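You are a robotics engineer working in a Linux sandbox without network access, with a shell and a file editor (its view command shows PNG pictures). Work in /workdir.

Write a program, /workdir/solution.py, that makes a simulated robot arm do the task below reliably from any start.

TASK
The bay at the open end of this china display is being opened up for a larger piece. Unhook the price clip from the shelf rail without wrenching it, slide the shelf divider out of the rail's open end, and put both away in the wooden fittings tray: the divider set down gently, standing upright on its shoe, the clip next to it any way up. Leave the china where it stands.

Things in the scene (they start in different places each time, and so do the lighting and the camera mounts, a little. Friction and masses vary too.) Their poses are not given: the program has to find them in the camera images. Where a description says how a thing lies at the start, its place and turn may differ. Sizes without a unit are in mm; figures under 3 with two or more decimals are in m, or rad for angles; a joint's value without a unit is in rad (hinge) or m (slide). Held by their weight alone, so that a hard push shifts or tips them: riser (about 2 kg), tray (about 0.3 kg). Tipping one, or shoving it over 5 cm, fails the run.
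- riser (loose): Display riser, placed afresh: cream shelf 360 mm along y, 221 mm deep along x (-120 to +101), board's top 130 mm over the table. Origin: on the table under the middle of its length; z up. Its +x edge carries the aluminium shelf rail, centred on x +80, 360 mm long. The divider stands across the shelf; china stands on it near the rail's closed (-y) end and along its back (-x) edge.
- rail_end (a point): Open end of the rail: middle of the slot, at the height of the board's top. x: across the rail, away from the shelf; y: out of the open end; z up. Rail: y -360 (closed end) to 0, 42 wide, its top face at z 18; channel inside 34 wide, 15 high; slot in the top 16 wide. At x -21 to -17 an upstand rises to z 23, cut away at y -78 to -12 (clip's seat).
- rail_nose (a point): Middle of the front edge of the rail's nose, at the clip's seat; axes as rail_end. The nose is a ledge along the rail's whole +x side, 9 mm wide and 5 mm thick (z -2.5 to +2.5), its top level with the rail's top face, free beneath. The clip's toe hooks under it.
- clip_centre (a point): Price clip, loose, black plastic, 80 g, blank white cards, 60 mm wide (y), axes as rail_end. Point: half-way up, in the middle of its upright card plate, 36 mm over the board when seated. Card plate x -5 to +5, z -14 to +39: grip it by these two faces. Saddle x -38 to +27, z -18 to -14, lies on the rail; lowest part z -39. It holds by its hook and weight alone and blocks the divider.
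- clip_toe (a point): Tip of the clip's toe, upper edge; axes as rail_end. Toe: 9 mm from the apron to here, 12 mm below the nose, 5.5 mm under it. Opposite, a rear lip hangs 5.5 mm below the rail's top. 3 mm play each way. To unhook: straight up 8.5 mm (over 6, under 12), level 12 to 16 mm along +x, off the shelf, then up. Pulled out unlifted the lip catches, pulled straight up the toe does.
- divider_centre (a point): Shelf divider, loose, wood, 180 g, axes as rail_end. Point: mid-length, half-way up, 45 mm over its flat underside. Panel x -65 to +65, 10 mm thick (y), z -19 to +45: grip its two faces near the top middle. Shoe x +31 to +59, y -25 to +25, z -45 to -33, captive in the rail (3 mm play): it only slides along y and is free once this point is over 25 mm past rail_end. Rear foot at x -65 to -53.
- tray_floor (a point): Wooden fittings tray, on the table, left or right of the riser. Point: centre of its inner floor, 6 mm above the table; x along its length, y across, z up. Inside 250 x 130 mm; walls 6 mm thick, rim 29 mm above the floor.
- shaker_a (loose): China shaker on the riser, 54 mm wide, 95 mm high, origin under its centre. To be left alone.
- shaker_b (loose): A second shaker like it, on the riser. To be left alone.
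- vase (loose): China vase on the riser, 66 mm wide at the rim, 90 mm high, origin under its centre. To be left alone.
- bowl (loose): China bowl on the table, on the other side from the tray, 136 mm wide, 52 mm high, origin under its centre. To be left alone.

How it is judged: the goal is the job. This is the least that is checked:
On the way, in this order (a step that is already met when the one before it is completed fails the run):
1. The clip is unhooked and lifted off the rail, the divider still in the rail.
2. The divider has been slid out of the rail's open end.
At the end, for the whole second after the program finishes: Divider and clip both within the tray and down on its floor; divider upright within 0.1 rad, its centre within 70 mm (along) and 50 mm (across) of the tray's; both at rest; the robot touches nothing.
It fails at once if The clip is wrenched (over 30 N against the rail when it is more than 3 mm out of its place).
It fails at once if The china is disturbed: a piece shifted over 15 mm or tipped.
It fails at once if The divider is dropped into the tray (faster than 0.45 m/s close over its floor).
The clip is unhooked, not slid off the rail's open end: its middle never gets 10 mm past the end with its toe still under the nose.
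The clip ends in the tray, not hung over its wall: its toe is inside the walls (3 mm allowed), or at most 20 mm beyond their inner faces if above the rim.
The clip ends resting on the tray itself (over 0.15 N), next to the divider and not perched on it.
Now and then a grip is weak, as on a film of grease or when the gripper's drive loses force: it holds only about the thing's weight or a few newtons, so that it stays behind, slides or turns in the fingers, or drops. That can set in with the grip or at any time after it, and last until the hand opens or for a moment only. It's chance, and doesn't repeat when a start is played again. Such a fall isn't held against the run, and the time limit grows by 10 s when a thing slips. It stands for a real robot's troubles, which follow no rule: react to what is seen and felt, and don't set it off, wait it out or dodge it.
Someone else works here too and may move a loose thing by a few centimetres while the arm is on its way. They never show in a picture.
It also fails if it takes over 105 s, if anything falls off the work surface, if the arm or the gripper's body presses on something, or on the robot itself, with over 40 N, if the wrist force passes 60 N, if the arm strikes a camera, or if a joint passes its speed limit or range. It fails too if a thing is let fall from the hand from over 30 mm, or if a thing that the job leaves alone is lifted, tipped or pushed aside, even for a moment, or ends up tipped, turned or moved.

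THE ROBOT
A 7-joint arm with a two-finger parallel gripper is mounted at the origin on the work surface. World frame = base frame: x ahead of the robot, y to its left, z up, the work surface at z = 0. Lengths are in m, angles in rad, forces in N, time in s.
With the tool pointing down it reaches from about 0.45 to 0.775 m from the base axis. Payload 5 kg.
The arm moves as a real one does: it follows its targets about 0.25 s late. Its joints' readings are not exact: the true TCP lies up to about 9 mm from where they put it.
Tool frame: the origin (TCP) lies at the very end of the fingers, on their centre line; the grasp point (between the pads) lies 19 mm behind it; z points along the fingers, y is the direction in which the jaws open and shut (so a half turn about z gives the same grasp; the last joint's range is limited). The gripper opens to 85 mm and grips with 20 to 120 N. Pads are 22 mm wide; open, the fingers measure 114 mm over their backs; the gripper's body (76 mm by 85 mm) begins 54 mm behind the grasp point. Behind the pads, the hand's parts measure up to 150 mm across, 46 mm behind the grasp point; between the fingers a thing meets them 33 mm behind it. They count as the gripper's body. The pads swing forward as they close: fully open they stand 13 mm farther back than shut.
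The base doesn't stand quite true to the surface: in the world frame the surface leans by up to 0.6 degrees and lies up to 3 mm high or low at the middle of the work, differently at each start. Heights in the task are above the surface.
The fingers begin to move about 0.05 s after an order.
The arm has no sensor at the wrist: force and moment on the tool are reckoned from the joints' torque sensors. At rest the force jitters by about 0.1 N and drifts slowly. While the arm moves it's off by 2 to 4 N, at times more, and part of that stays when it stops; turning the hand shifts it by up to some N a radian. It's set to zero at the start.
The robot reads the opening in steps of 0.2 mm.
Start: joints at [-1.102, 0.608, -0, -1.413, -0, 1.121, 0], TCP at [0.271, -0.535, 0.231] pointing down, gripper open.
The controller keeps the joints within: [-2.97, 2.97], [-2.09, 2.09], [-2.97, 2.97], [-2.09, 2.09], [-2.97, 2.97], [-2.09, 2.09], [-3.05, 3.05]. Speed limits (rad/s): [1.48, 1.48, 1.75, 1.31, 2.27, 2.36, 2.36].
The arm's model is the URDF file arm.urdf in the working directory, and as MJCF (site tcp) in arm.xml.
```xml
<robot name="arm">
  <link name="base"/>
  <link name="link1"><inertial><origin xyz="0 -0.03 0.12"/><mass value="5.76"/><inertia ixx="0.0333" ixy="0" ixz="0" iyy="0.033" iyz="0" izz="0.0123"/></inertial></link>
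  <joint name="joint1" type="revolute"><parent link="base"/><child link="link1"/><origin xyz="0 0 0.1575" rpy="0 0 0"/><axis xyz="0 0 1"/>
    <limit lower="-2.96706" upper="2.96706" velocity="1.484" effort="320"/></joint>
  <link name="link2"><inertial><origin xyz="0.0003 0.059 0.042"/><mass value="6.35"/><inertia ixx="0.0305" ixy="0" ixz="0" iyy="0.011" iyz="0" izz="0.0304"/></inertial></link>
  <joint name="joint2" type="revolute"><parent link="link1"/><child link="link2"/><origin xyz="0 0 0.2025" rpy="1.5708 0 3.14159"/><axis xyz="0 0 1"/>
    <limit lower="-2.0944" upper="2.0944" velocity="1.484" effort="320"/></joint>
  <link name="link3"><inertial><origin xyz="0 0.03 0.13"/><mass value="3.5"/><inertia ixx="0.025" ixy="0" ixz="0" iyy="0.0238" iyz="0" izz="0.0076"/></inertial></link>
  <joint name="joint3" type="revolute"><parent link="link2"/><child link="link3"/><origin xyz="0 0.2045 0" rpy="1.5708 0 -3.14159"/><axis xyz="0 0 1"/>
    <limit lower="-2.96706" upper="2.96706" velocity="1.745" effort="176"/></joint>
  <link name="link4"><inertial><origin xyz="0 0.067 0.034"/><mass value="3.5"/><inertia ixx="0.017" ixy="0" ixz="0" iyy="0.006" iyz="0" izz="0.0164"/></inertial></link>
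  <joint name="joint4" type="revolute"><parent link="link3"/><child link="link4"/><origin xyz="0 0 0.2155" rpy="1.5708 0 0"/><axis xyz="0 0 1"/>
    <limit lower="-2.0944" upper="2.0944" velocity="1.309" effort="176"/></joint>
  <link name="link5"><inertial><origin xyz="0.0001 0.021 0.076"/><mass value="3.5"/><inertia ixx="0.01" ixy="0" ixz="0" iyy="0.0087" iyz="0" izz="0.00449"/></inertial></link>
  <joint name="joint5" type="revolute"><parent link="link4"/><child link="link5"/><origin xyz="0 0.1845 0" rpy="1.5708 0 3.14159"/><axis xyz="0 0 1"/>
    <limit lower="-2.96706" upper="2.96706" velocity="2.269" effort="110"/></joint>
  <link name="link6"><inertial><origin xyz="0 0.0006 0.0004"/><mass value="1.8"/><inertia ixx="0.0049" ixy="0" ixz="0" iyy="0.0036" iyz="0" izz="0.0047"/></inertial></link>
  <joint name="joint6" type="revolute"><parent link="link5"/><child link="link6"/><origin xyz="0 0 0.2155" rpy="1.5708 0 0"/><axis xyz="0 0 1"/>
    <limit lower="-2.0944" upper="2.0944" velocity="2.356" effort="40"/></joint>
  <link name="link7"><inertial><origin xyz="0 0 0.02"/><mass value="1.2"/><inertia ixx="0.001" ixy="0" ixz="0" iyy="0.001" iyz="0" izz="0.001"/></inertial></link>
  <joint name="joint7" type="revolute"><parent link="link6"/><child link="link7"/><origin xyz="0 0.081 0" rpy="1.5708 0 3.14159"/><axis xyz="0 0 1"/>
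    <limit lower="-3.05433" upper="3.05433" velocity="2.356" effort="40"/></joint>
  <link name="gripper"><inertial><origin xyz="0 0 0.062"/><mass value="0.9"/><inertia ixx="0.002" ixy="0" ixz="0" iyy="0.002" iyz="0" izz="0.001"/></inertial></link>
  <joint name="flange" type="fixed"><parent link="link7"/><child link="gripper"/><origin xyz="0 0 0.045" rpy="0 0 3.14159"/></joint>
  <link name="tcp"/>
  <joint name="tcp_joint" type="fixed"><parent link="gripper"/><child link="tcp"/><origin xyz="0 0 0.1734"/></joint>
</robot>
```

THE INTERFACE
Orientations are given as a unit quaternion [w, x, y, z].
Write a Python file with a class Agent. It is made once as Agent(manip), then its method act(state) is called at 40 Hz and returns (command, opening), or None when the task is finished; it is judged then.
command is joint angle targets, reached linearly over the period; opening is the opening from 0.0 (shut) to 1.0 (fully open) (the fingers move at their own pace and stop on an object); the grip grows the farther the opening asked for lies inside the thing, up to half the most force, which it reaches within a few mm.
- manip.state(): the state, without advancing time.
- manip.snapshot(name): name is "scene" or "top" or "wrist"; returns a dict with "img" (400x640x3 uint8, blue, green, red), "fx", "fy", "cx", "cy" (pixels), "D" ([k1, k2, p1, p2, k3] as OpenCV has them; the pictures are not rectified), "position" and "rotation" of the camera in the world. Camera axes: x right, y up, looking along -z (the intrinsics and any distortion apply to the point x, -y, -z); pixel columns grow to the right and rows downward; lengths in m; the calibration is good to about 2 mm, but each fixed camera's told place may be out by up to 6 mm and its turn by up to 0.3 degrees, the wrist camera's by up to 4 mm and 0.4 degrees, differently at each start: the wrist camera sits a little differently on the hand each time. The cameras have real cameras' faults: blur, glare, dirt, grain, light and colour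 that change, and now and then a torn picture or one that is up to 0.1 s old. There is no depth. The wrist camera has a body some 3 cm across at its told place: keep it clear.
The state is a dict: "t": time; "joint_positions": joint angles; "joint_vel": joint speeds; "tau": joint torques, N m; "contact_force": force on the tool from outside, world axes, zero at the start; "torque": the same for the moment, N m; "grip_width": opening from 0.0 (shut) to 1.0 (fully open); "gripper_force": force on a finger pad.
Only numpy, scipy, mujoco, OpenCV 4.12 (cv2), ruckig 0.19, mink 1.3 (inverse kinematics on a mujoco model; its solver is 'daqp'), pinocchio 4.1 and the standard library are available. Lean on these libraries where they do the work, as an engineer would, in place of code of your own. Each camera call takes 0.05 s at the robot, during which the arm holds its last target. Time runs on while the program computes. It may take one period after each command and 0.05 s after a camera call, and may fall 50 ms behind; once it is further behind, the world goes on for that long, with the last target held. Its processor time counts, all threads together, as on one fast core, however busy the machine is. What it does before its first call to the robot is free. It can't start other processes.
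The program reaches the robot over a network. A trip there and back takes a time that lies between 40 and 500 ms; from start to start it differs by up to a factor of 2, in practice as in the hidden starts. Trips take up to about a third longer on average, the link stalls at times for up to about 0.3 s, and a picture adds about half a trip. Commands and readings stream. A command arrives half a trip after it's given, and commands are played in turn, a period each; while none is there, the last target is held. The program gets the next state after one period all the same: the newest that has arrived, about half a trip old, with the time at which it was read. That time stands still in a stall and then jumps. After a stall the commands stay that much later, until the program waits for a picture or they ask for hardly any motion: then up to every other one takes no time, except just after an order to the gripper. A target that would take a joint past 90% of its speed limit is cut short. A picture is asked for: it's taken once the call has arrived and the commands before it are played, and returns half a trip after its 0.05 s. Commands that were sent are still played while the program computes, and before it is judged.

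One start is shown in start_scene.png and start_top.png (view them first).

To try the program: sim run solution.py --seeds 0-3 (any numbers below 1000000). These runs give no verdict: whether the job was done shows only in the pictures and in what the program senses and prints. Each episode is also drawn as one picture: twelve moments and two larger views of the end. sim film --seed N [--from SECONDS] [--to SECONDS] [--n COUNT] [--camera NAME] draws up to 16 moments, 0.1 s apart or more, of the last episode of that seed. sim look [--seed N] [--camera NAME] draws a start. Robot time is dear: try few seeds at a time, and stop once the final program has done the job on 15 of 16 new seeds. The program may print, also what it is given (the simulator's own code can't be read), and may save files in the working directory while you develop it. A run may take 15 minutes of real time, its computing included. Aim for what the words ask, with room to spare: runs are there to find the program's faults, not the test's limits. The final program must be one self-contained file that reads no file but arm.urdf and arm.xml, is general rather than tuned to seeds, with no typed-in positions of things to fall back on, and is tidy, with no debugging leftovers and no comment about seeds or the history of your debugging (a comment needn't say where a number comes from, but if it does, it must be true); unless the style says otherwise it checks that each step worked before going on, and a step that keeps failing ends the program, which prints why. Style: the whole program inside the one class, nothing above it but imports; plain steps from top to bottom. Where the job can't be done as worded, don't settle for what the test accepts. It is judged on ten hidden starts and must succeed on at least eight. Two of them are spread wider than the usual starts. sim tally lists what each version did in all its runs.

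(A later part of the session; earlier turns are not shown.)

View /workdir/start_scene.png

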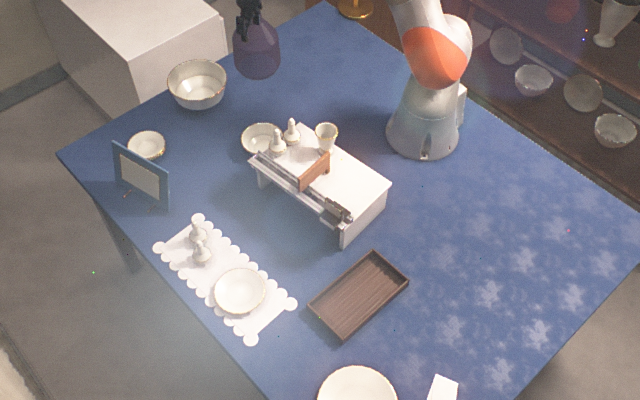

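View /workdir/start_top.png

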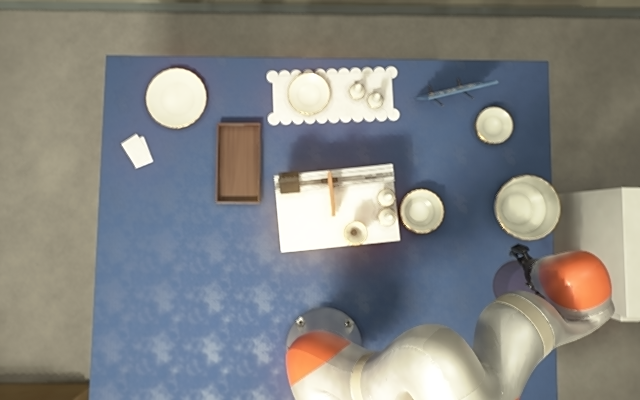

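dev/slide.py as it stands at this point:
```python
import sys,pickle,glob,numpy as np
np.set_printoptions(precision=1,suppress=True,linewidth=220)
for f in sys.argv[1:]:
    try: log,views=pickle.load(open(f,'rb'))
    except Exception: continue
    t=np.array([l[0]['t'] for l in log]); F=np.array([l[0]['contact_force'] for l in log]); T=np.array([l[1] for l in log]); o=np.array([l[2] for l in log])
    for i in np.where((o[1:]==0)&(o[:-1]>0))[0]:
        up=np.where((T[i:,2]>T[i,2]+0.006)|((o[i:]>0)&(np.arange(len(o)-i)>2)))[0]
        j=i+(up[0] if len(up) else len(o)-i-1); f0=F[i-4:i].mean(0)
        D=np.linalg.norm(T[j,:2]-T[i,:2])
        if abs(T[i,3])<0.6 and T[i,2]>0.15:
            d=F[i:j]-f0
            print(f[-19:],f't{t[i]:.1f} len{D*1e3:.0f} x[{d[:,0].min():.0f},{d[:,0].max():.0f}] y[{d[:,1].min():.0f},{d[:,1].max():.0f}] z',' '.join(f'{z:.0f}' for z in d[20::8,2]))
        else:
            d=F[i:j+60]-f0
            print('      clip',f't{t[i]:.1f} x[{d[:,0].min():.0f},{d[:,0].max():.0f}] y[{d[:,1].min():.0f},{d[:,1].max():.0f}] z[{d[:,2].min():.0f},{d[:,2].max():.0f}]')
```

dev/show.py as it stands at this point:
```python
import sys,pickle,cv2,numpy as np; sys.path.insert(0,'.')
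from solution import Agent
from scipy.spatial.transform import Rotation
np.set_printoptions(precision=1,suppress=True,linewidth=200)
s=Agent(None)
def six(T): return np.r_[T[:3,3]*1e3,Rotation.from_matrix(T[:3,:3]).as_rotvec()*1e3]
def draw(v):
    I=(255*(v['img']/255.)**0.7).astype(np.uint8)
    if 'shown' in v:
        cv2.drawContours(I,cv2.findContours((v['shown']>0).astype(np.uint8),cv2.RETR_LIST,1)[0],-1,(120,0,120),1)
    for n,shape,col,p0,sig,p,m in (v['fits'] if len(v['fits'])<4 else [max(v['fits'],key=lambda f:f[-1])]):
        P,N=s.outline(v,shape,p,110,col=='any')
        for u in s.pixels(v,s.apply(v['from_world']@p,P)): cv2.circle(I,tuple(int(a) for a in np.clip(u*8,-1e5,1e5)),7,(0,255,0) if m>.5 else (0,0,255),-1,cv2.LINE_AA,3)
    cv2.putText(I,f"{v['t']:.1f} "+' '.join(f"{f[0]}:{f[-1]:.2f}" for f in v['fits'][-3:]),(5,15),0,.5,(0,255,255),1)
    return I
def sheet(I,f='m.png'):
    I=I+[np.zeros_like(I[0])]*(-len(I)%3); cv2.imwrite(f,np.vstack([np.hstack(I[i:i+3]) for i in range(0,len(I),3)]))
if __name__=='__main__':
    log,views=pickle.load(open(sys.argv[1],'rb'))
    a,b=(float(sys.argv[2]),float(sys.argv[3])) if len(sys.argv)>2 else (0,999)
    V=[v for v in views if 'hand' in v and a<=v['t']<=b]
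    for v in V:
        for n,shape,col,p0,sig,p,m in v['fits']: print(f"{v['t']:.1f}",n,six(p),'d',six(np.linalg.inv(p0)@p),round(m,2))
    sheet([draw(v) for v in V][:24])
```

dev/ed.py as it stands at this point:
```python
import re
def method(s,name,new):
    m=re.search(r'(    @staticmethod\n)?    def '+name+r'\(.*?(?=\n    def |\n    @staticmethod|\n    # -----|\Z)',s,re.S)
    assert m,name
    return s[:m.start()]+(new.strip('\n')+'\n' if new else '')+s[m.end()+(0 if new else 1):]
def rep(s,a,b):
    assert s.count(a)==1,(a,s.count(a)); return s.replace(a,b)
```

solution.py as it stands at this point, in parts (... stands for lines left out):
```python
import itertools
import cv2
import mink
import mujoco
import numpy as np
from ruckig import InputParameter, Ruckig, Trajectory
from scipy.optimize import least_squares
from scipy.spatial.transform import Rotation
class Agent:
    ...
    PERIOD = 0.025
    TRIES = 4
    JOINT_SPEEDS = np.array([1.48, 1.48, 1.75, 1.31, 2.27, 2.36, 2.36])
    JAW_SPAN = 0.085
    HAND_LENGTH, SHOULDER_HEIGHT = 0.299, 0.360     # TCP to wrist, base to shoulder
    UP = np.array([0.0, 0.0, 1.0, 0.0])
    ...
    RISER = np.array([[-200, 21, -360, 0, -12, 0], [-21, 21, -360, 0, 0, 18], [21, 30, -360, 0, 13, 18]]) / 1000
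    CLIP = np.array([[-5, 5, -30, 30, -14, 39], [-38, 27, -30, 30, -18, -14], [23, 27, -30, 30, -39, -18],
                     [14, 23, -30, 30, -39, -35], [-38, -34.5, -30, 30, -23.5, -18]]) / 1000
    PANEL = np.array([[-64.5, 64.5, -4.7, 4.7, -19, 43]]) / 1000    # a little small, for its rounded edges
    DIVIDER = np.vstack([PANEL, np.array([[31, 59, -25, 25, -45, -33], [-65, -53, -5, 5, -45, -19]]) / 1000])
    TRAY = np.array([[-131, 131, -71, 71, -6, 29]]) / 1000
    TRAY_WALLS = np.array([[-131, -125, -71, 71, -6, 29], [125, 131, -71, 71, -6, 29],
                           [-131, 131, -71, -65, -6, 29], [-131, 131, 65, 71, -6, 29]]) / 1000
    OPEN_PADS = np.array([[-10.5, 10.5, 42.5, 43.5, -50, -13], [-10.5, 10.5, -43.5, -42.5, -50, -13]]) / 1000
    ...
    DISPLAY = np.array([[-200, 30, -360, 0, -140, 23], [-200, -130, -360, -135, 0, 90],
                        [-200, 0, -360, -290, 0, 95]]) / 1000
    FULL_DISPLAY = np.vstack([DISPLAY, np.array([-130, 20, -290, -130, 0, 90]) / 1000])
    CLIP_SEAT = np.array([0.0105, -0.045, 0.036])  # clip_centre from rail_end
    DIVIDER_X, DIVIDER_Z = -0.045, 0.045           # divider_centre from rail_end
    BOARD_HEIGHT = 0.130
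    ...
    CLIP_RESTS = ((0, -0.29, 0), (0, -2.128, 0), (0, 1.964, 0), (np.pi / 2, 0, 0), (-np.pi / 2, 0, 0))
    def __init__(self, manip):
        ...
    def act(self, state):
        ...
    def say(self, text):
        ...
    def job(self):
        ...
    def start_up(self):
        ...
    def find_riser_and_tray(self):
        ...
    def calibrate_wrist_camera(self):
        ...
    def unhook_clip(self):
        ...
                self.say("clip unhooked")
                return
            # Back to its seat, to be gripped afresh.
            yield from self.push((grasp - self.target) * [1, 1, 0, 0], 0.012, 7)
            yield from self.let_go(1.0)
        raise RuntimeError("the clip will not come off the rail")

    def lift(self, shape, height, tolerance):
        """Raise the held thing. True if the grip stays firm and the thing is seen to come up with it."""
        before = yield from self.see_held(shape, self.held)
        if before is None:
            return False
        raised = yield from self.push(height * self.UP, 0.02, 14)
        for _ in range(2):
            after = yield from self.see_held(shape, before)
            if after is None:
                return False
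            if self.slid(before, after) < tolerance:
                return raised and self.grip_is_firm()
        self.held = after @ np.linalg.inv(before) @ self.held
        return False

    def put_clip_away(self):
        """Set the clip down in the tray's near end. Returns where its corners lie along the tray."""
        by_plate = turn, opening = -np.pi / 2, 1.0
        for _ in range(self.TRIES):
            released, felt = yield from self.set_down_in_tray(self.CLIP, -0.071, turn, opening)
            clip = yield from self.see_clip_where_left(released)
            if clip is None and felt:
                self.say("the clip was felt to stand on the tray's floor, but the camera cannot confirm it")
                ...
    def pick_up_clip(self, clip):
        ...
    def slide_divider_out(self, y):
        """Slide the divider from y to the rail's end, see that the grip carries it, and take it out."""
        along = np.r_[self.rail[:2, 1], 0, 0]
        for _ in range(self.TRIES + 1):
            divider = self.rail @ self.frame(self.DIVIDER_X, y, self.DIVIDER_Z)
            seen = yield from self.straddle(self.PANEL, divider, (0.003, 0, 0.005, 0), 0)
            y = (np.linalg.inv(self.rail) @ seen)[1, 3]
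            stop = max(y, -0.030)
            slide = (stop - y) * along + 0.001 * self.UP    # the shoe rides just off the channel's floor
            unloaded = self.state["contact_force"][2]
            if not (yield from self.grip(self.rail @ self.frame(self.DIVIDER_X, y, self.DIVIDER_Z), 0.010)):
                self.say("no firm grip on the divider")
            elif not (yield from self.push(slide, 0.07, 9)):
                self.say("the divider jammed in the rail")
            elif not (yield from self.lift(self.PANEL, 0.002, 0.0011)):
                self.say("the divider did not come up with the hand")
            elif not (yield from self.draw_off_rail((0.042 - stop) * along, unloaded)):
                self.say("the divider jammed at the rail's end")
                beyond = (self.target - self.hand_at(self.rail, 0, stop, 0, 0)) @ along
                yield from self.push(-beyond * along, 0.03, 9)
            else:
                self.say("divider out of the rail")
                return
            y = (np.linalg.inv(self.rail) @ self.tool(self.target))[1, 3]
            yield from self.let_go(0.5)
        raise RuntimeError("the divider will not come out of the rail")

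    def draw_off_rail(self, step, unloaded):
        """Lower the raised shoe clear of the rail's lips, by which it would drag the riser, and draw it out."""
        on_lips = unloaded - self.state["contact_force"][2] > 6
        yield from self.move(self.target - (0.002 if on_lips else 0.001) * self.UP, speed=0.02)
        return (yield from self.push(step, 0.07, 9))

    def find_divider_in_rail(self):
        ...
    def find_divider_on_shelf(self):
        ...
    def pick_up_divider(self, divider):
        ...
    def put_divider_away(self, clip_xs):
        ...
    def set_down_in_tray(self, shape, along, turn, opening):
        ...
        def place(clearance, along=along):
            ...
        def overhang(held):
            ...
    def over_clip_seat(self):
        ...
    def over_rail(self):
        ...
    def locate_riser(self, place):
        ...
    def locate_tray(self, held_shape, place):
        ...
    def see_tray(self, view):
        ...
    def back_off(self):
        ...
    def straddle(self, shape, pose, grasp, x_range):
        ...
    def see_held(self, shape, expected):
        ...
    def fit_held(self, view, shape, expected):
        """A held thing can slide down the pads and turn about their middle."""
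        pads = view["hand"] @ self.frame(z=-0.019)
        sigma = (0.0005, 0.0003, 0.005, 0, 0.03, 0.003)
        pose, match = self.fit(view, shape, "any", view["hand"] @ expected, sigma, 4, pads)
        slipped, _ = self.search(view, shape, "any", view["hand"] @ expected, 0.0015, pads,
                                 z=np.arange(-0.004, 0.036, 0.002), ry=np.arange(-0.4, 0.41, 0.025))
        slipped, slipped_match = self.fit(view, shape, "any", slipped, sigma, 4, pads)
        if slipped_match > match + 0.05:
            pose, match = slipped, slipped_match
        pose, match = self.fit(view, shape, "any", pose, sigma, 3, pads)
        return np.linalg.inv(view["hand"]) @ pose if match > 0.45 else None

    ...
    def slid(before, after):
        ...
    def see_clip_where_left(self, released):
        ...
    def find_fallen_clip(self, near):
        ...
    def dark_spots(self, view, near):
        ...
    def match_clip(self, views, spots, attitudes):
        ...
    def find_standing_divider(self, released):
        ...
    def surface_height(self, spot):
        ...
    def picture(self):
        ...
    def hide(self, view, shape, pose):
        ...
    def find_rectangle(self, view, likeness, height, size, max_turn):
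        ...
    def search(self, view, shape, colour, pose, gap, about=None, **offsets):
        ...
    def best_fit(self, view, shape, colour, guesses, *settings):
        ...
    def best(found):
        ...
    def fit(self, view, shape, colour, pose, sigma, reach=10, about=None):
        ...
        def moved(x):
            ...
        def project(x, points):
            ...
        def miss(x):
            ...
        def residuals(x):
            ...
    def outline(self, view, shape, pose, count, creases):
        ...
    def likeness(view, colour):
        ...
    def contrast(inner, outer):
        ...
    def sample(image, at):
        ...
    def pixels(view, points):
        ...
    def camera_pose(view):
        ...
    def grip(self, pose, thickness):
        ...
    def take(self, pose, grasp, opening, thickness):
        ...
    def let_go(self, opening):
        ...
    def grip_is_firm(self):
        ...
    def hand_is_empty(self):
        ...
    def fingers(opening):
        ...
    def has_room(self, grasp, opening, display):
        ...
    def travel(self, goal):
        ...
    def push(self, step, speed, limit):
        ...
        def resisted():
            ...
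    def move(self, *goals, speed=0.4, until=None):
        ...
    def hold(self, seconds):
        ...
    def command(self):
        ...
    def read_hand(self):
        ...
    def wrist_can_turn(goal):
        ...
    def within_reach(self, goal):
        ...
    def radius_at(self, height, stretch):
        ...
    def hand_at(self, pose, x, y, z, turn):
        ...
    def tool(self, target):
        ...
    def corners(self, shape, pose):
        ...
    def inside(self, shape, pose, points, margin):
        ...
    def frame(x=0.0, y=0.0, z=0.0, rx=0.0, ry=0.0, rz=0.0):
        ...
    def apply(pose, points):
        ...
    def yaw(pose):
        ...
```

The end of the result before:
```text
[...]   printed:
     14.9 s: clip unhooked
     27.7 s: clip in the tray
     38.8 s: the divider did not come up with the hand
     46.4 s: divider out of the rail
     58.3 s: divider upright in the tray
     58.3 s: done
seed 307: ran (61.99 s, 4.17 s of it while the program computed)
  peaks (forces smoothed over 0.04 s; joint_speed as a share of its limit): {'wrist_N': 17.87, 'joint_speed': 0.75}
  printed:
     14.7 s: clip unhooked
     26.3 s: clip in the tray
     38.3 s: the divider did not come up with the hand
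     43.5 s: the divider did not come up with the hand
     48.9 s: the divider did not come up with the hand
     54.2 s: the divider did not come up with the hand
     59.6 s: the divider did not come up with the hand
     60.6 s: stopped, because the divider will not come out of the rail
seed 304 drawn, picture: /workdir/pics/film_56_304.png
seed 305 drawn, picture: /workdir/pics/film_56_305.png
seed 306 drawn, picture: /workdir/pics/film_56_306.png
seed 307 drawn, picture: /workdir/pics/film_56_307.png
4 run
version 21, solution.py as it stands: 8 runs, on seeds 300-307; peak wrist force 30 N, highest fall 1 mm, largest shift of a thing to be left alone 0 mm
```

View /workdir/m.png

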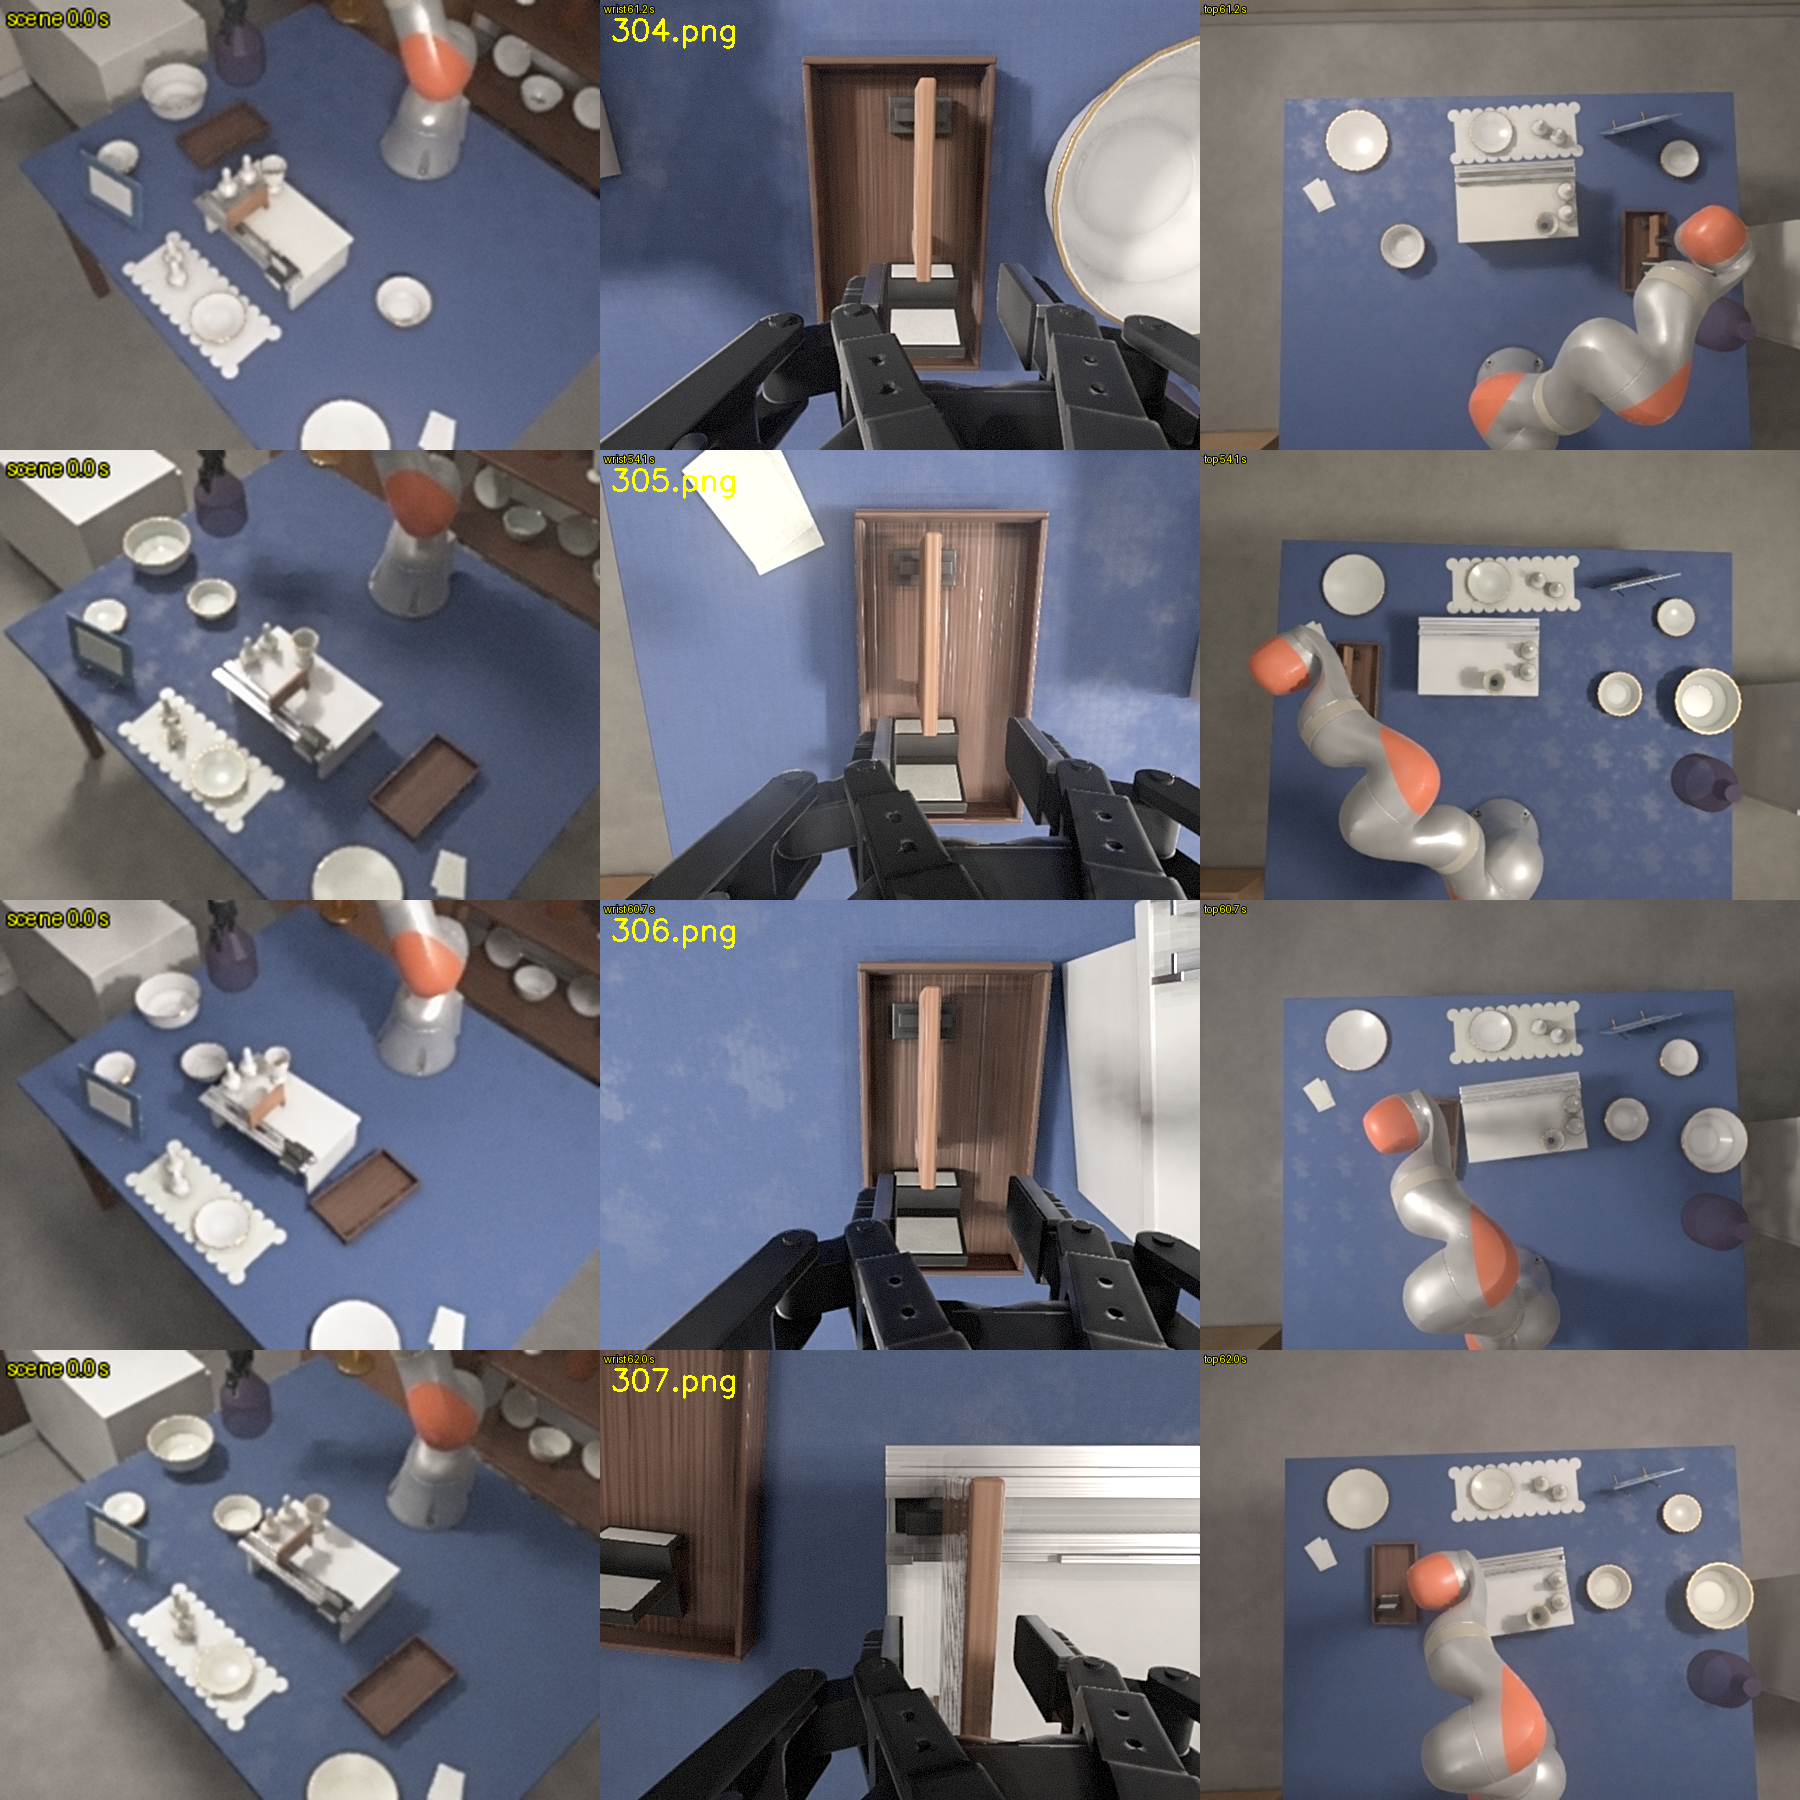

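```bash
cd /workdir; sim run dev/run.py --seeds 307 | tee o.txt; f=$(grep -o 'data/r_[0-9_]*.pkl' o.txt); python3 dev/slide.py $f; python3 dev/show.py $f 30 50
```

View /workdir/m.png

```text
seed 307: ran (62.73 s, 4.94 s of it while the program computed)
  peaks (forces smoothed over 0.04 s; joint_speed as a share of its limit): {'wrist_N': 18.0, 'joint_speed': 0.75}
  printed:
     14.5 clip unhooked   [ 0.5 0.7]
     26.7 clip in the tray   [ rel z5.1 g7 Fmax19]
     38.7 the divider did not come up with the hand   [ 0.7]
     44.0 the divider did not come up with the hand   [ rel z125.1 g60 Fmax1 1.4 1.3]
     49.5 the divider did not come up with the hand   [ rel z125.5 g58 Fmax-7 1.5 1.3]
     54.9 the divider did not come up with the hand   [ rel z125.4 g58 Fmax-6 1.5 1.6]
     60.2 the divider did not come up with the hand   [ rel z125.1 g58 Fmax-6 2.1 2.0]
     61.3 stopped, because the divider will not come out of the rail   [ rel z124.6 g58 Fmax-7]
    file data/r_1799226622_4206.pkl trip 0.09
seed 307 drawn, picture: /workdir/pics/film_57_307.png
1 run
      clip t8.0 x[-2,1] y[-0,2] z[-3,9]
1799226622_4206.pkl t33.4 len194 x[-3,4] y[-6,0] z 4 4 4 3 4 4 5 6 8 10 10 11 11 13 13 15 16 16 16 16 3 -4 -2
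1799226622_4206.pkl t41.2 len1 x[-3,0] y[-4,1] z 4 4 0 -2 -3 -3 -3 -4 -4
1799226622_4206.pkl t46.7 len1 x[-2,0] y[-4,1] z 4 4 0 -3 -3 -3 -3 -3 -3
1799226622_4206.pkl t52.1 len1 x[-2,2] y[-4,0] z 3 3 0 -3 -3 -3 -3 -3 -4
1799226622_4206.pkl t57.4 len1 x[-2,0] y[-4,0] z 4 4 0 -3 -3 -3 -3 -3 -4
30.4 RISER [532.  200.  127.1   0.    0.  119.5] d [ -0.2   0.7  -1.5   0.    0.  -16.6] 0.85
30.4 RISER [532.  200.  127.1   0.    0.  119.5] d [-6.2  0.6 -1.5  0.   0.  19.4] 0.83
30.4 PANEL [514.4 -28.5 170.4   0.    0.  130. ] d [ 0.3 -0.8 -1.7  0.   0.  10.5] 0.75
32.9 PANEL [513.  -28.4 168.3   0.    0.  117.5] d [-1.1  0.2 -3.8  0.   0.  -1.9] 0.87
32.9 PANEL [513.  -28.4 168.3   0.    0.  117.6] d [-1.1 -0.8 -3.8  0.   0.  -1.8] 0.88
37.8 PANEL [490.4 164.2 170.4  -0.8  11.5 120.5] d [-1.  -0.3 -3.2  0.  12.6  1.3] 0.93
37.8 PANEL [490.4 164.1 171.   -2.7  43.5 119.9] d [ 0.  -0.4  1.2 -0.  -5.3  0.8] 0.85
37.8 PANEL [490.4 164.  169.7  -0.8  11.5 122.2] d [-0.  -0.2 -0.7 -0.   0.   1.8] 0.93
38.9 PANEL [490.3 164.1 169.2  -0.7  11.2 123.7] d [ 0.  -0.1 -0.6 -0.  -1.3  1.2] 0.9
38.9 PANEL [490.3 164.  169.   -0.7  12.2 123.6] d [  0.6  -0.1   3.1  -0.1 -25.3   1.1] 0.9
38.9 PANEL [490.3 164.  169.1  -0.6  10.9 124.8] d [ 0.  -0.1 -0.1 -0.  -0.3  1. ] 0.9
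40.7 PANEL [490.5 164.1 170.9   0.    0.  126.4] d [-0.5 -0.7 -1.2  0.   0.   6.9] 0.97
40.7 PANEL [490.5 164.1 170.9   0.    0.  126.4] d [-0.5 -0.7 -1.2  0.   0.   6.9] 0.97
42.8 PANEL [490.2 164.5 171.1  -0.6  10.4 121.4] d [-0.6 -0.3 -1.9 -0.  10.2  2. ] 0.83
42.8 PANEL [490.2 164.4 170.9  -1.   15.1 120.9] d [  0.4  -0.3   1.7  -0.1 -35.1   1.5] 0.82
42.8 PANEL [490.3 164.3 170.4  -0.6   9.9 123.3] d [-0.  -0.2 -0.7 -0.  -0.4  1.8] 0.84
43.9 PANEL [490.3 164.1 171.5  -0.6   9.6 124.1] d [-0.  -0.2 -0.9 -0.  -0.3  0.8] 0.91
43.9 PANEL [490.3 164.  171.2  -0.6   9.9 123.9] d [-0.1 -0.3  4.8 -0.   0.   0.6] 0.91
43.9 PANEL [490.3 163.9 171.   -0.6   9.2 124.9] d [-0.  -0.1 -0.4 -0.  -0.3  0.8] 0.92
44.2 PANEL [490.3 164.  171.4  -0.7  10.3 124.7] d [-0.  -0.3 -1.  -0.   0.3  1.4] 0.9
44.2 PANEL [490.3 164.  171.2  -0.6   9.9 124.3] d [-0.1 -0.3  4.8 -0.   0.   1. ] 0.91
44.2 PANEL [490.3 163.9 171.2  -0.7  10.1 125.9] d [ 0.  -0.1 -0.3 -0.  -0.1  1.2] 0.91
46.1 PANEL [490.4 163.7 171.2   0.    0.  129.6] d [-0.7 -1.1 -0.9  0.   0.  10.1] 0.95
46.1 PANEL [490.4 163.7 171.1   0.    0.  129. ] d [-0.7 -0.1 -1.   0.   0.   9.5] 0.96
48.3 PANEL [490.  164.5 171.2  -0.7  10.6 121.3] d [-0.8 -0.3 -1.8 -0.  10.4  1.8] 0.84
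48.3 PANEL [489.9 164.4 171.9  -2.6  43.1 120.4] d [ 0.  -0.3  2.8 -0.  -7.1  1. ] 0.74
48.3 PANEL [490.  164.2 170.4  -0.7  11.2 122.8] d [-0.  -0.2 -0.8 -0.   0.6  1.6] 0.85
49.4 PANEL [490.  164.  171.3  -0.7  10.6 123.8] d [ 0.  -0.2 -1.  -0.  -0.5  1. ] 0.92
49.4 PANEL [490.  164.  171.2  -0.7  10.5 123.5] d [-0.  -0.3  2.8 -0.  -0.7  0.7] 0.91
49.4 PANEL [490.1 163.9 170.9  -0.7  10.7 124.5] d [ 0.  -0.1 -0.4 -0.   0.   0.7] 0.93
49.7 PANEL [490.  164.  171.3  -0.7  10.7 123.9] d [ 0.  -0.3 -1.1 -0.  -0.5  1.1] 0.93
49.7 PANEL [489.9 164.  171.6  -1.   16.5 123.6] d [  1.   -0.3   3.   -0.2 -44.7   0.8] 0.91
49.7 PANEL [490.1 163.9 171.1  -0.7  10.3 124.8] d [ 0.  -0.1 -0.3 -0.  -0.4  1. ] 0.91
```

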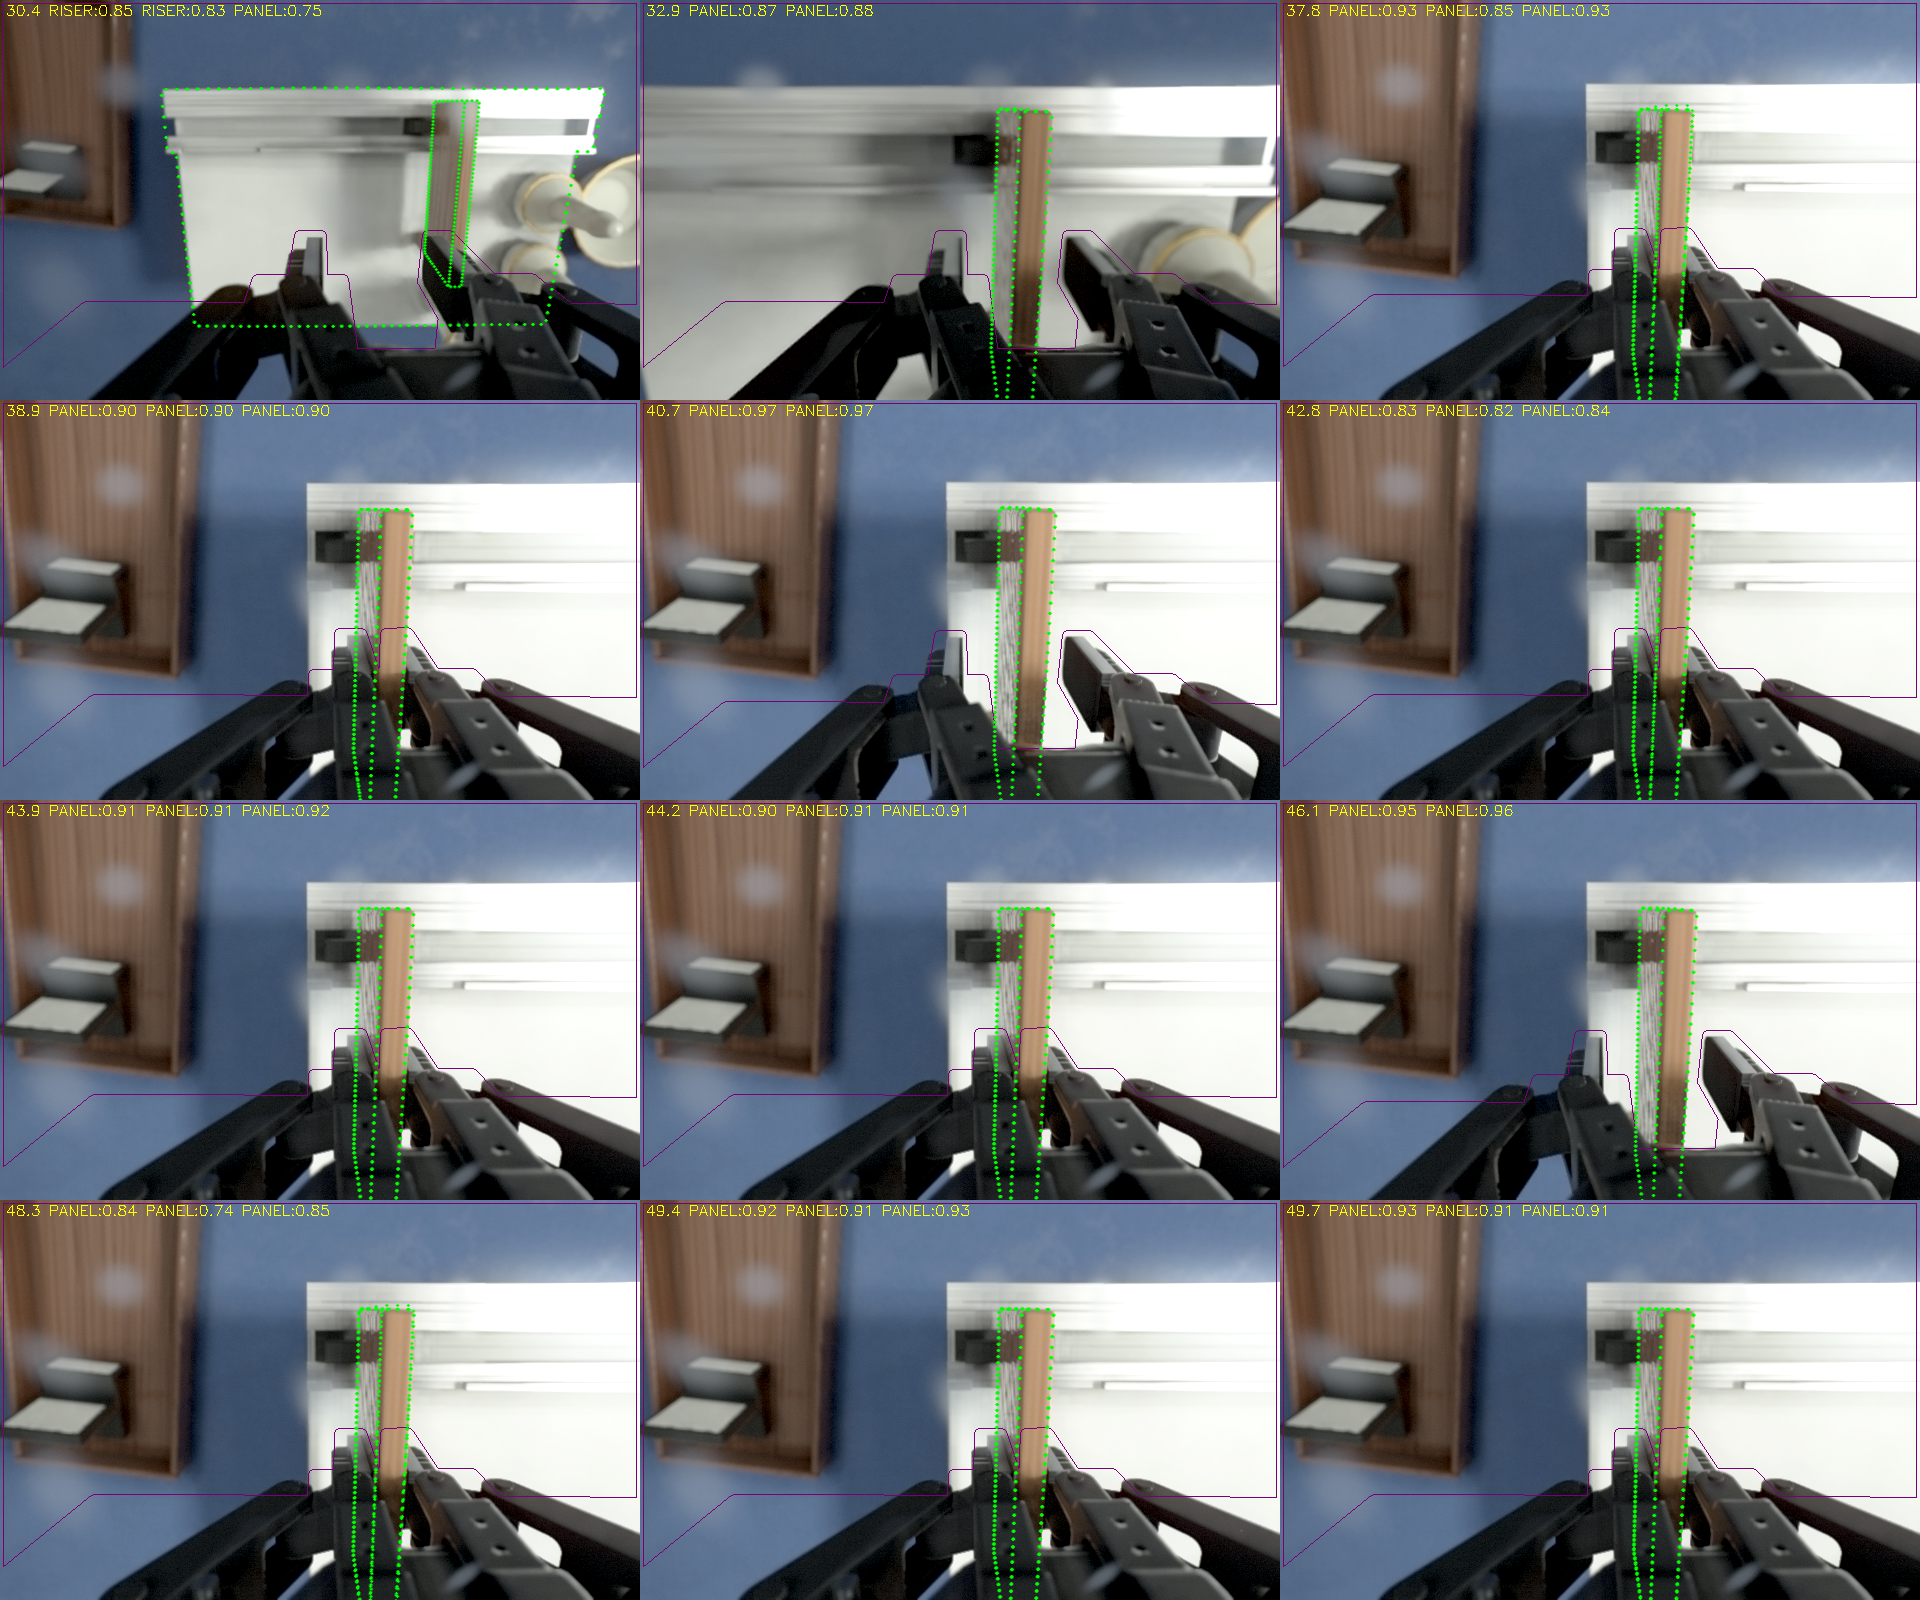

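```bash
cd /workdir; cat > dev/lift.py <<'E'
import sys,pickle,glob,cv2,numpy as np; sys.path.insert(0,'.')
from solution import Agent
s=Agent(None)
def settle(v,shape,held,sigma,n):
    pads=v['hand']@s.frame(z=-0.019); p=v['hand']@held
    for _ in range(n): p,m=s.fit(v,shape,'any',p,sigma,3,pads)
    return np.linalg.inv(v['hand'])@p
for f in sorted(glob.glob('data/r_*.pkl'))[2:]:
    log,views=pickle.load(open(f,'rb')); t=np.array([l[0]['t'] for l in log])
    V=[v for v in views if 'hand' in v and v['fits'] and v['fits'][0][0] in('PANEL','CLIP') and len(v['fits'])>=2 and v['fits'][0][4][4]==0.03]
    for a,b in zip(V,V[1:]):
        dz=(b['hand']-a['hand'])[2,3]*1e3
        if not(1<dz<10 and b['t']-a['t']<2.5) : continue
        shape=a['fits'][0][1]; name=a['fits'][0][0]
        before=np.linalg.inv(a['hand'])@a['fits'][-1][5]; after=np.linalg.inv(b['hand'])@b['fits'][-1][5]
        st=log[np.searchsorted(t,b['t'])-1][0]; s0=log[np.searchsorted(t,a['t'])-1][0]
        r=[s.slid(before,after)]
        for sig in ((0,0,.005,0,.03,0),(0.0005,0,.005,0,.03,0),(0,0,.005,0,0,0)):
            A=settle(a,shape,before,sig,1); B=settle(b,shape,before,sig,1); r.append(s.slid(A,B))
            r.append(s.slid(A,settle(b,shape,s.frame(z=-0.002)@before,sig,1))-r[-1])
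        if name=='PANEL' or abs(r[0])>.0009: print(f[-19:-4],name,f"t{a['t']:.0f} dz{dz:.1f} g{st['gripper_force']:.0f} dF",(np.array(st['contact_force'])-s0['contact_force']).round(0),'old %.1f | %.1f (%.1f) | %.1f (%.1f) | %.1f (%.1f)'%tuple(np.array(r)*1e3))
E
python3 dev/lift.py
```

```text
1799219301_4048 PANEL t40 dz2.1 g58 dF [-1.  2. -4.] old -3.1 | 0.2 (-0.0) | -0.0 (0.0) | 0.1 (-0.1)
1799219308_4073 PANEL t40 dz2.1 g58 dF [ 0. -0. -0.] old -0.3 | -0.9 (2.0) | -0.0 (-0.1) | 0.1 (-0.1)
1799219317_4068 PANEL t44 dz2.2 g58 dF [ 0. -0.  0.] old -0.0 | 0.1 (-0.1) | 0.2 (-0.0) | -0.0 (-0.0)
1799219947_3858 PANEL t37 dz1.9 g58 dF [ 0.  1. -4.] old 0.1 | 0.0 (0.0) | -0.3 (0.2) | 0.1 (-0.0)
1799219948_4068 PANEL t37 dz1.9 g58 dF [ 1.  2. -2.] old 0.2 | -0.0 (-0.1) | 0.0 (-0.1) | -0.0 (-0.0)
1799219952_4342 PANEL t39 dz1.8 g58 dF [ 0.  1. -5.] old -0.5 | 0.1 (-0.0) | 0.0 (-0.0) | 0.2 (-0.0)
1799220027_4180 PANEL t39 dz1.7 g58 dF [  1.   1. -10.] old 0.3 | 0.2 (-0.0) | 0.3 (-0.0) | 0.2 (-0.1)
1799220105_4446 PANEL t37 dz2.0 g60 dF [-1.  1. -2.] old 1.6 | 1.3 (-0.0) | 1.2 (-0.1) | 1.2 (-0.0)
1799220105_4446 PANEL t43 dz2.0 g58 dF [ 1. -0. -1.] old 0.7 | 0.1 (-0.1) | -0.0 (-0.0) | -0.1 (-0.0)
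1799220295_4453 PANEL t37 dz2.0 g58 dF [ 1.  0. -1.] old 0.1 | 0.1 (-0.1) | -0.1 (-0.1) | -0.0 (-0.1)
1799220464_3858 PANEL t48 dz1.9 g58 dF [ 0.  2. -4.] old 0.2 | -0.2 (-0.0) | -0.2 (0.0) | 0.0 (-0.0)
1799220489_4051 PANEL t53 dz2.0 g58 dF [-0.  1. -2.] old 0.2 | -0.0 (-0.0) | 0.0 (-0.0) | -0.0 (-0.0)
1799220711_3971 CLIP t30 dz8.9 g6 dF [ 0.  2. -4.] old 8.7 | 8.7 (-0.0) | 8.6 (0.1) | 8.7 (-0.1)
1799222128_4211 PANEL t40 dz2.0 g41 dF [ 0. -0. -1.] old 1.5 | 0.9 (0.1) | 0.8 (-0.0) | 1.7 (-0.0)
1799222128_4211 PANEL t46 dz2.0 g58 dF [ 0.  0. -1.] old 0.1 | 0.2 (0.0) | 0.2 (0.0) | 0.3 (0.0)
1799222726_4024 PANEL t45 dz2.0 g58 dF [ 0.  0. -1.] old 0.3 | -0.1 (-0.1) | -0.1 (-0.1) | -0.0 (-0.1)
1799222731_4180 PANEL t46 dz2.0 g60 dF [-1.  1. -2.] old 0.8 | 0.8 (0.0) | 0.8 (0.0) | 0.8 (0.0)
1799224395_4192 PANEL t37 dz2.0 g58 dF [-0.  0. -2.] old 0.2 | 0.1 (-0.0) | 0.1 (-0.0) | 0.1 (-0.0)
1799224395_4308 PANEL t38 dz1.6 g58 dF [  1.   2. -10.] old 0.3 | 0.0 (-0.1) | 0.0 (-0.1) | -0.0 (0.0)
1799225226_4192 PANEL t37 dz2.0 g58 dF [ 0.  1. -2.] old 0.5 | 0.2 (0.0) | 0.2 (-0.1) | 0.2 (-0.0)
1799225242_4067 PANEL t40 dz2.0 g58 dF [ 0.  1. -1.] old 0.1 | -0.1 (-0.0) | 0.0 (-0.1) | 0.0 (-0.1)
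1799226119_4002 PANEL t39 dz2.0 g58 dF [ 1.  1. -1.] old 0.2 | 0.0 (-0.0) | 0.0 (-0.0) | 0.1 (-0.0)
1799226119_4067 PANEL t41 dz2.0 g58 dF [1. 1. 0.] old -0.2 | -0.2 (0.0) | -0.2 (-0.0) | -0.1 (-0.0)
1799226622_4206 PANEL t43 dz2.0 g58 dF [ 1. -0. -1.] old 1.4 | -0.1 (-0.0) | -0.1 (0.0) | -0.1 (0.0)
1799226622_4206 PANEL t48 dz2.0 g58 dF [-0.  0.  0.] old 1.5 | -0.1 (-0.0) | -0.2 (-0.0) | -0.2 (-0.0)
1799226622_4206 PANEL t54 dz2.0 g58 dF [ 1.  0. -1.] old 1.5 | -0.3 (0.0) | -0.3 (-0.0) | -0.2 (0.0)
1799226622_4206 PANEL t59 dz2.0 g58 dF [-1. -0. -0.] old 2.1 | -0.2 (-0.0) | -0.3 (0.1) | -0.3 (-0.0)
```

```bash
cd /workdir; cp solution.py dev/v21.py; python3 - <<'E'
import sys; sys.path.insert(0,'dev')
from ed import *
s=open('solution.py').read()
s=method(s,'lift','''
    def lift(self, shape, height, tolerance):
        """Raise the held thing. True if the grip stays firm and the thing is seen to come up with it."""
        for _ in range(3):
            before = yield from self.picture()
            held = self.fit_held(before, shape, self.held)
            if held is not None:
                break
        else:
            return False
        raised = yield from self.push(height * self.UP, 0.02, 14)
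        for _ in range(2):
            slip = self.slip_between(before, (yield from self.picture()), shape, held, height)
            if slip < tolerance:
                return raised and self.grip_is_firm()
        self.held = self.frame(z=slip) @ self.held
        return False
''')
s=method(s,'see_held','')
s=method(s,'slid','''
    def slip_between(self, before, after, shape, held, most):
        """How far the held thing went down the fingers between two pictures; most if it is no longer seen there."""
        depths, matches = [], []
        for view in (before, after):
            pose, _ = self.search(view, shape, "any", view["hand"] @ held, 0.0015, view["hand"],
                                  z=np.arange(0, most + 0.001, 0.002))
            pose, match = self.fit(view, shape, "any", pose, (0, 0, 0.005, 0, 0, 0), 3, view["hand"])
            depths.append((np.linalg.inv(view["hand"]) @ pose)[2, 3])
            matches.append(match)
        return depths[1] - depths[0] if matches[1] > 0.6 * matches[0] else most
''')
s=rep(s,'''        """A held thing can slide down the pads and turn about their middle."""''','''        """The held thing's pose in the tool frame, or None. It can slide down the pads and turn about their middle."""''')
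s=method(s,'draw_off_rail','''
    def carries_divider(self, unloaded):
        """Lift the divider within its play in the rail and lower it to mid-play. True if it came up with the hand."""
        yield from self.ease_shoe(unloaded)
        if not (yield from self.lift(self.PANEL, 0.002, 0.0006)):
            return False
        yield from self.ease_shoe(unloaded)
        yield from self.move(self.target - 0.001 * self.UP, speed=0.02)
        return True

    def ease_shoe(self, unloaded):
        """Take the shoe off the channel's floor or its lips if it bears on them, lest it drag the riser along."""
        load = self.state["contact_force"][2] - unloaded
        if abs(load) > 6:
            yield from self.move(self.target + 0.001 * np.sign(load) * self.UP, speed=0.02)
''')
s=rep(s,"elif not (yield from self.lift(self.PANEL, 0.002, 0.0011)):","elif not (yield from self.carries_divider(unloaded)):")
s=rep(s,"self.draw_off_rail((0.042 - stop) * along, unloaded)","self.push((0.042 - stop) * along, 0.07, 9)")
open('solution.py','w').write(s)
h=open('dev/shim.py').read()
a=h.index("    def slid("); b=h.index("    def say(")
h=h[:a]+'''    def slip_between(s,*a):
        r=super().slip_between(*a); s.notes=getattr(s,'notes','')+f' {r*1e3:.1f}'; return r
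'''+h[b:]
open('dev/shim.py','w').write(h)
E
grep -n "see_held\|slid(" solution.py; awk 'length>120{print FNR": "length}' solution.py
cat > dev/lift2.py <<'E'
import sys,pickle,glob,cv2,numpy as np; sys.path.insert(0,'.')
from solution import Agent
s=Agent(None); R={}
for f in sorted(glob.glob('data/r_*.pkl'))[2:]:
    log,views=pickle.load(open(f,'rb')); t=np.array([l[0]['t'] for l in log])
    V=[v for v in views if 'hand' in v and v['fits'] and v['fits'][0][0] in('PANEL','CLIP') and len(v['fits'])>=2 and v['fits'][0][4][4]==0.03]
    for a,b in zip(V,V[1:]):
        dz=(b['hand']-a['hand'])[2,3]
        if not(.001<dz<.022 and b['t']-a['t']<2.9) : continue
        shape=a['fits'][0][1]; name=a['fits'][0][0]
        before=np.linalg.inv(a['hand'])@a['fits'][-1][5]
        M=[]; fit=s.fit; s.fit=lambda *x:(M.append(fit(*x)),M[-1])[1]
        r=s.slip_between(a,b,shape,before,round(dz,3)); s.fit=fit
        R.setdefault((name,dz>.015),[]).append((round(r*1e3,1),round(M[1][1]/M[0][1],2)))
for k,v in R.items(): print(k,np.sort([x[0] for x in v]),'match ratio',np.sort([x[1] for x in v])[:4])
E
python3 dev/lift2.py
```

```text
('CLIP', np.False_) [-0.3 -0.3 -0.2 -0.2 -0.2 -0.2 -0.2 -0.2 -0.2 -0.2 -0.1 -0.1 -0.1 -0.1
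 -0.1 -0.1 -0.1 -0.1 -0.1 -0.1  0.  -0.  -0.  -0.  -0.  -0.   0.1  0.1
  0.1  0.1  0.2  0.2  0.2  0.2  8.8] match ratio [0.84 0.9  0.9  0.92]
('CLIP', np.True_) [-0.9 -0.5 -0.1 -0.1 -0.1 -0.  -0.  -0.  -0.  -0.   0.1  0.1  0.2  0.2
  0.2  0.2  0.2  0.2  0.2  0.3  0.3  0.3  0.4  0.4  0.5  0.6  0.6  0.6
  0.6  0.7 11.1] match ratio [0.97 0.97 0.99 0.99]
('PANEL', np.False_) [-0.3 -0.2 -0.2 -0.1 -0.1 -0.1 -0.  -0.  -0.  -0.  -0.  -0.   0.  -0.
  0.1  0.1  0.1  0.1  0.1  0.2  0.2  0.2  0.3  0.8  1.2  1.7] match ratio [0.93 0.93 0.94 0.95]
```

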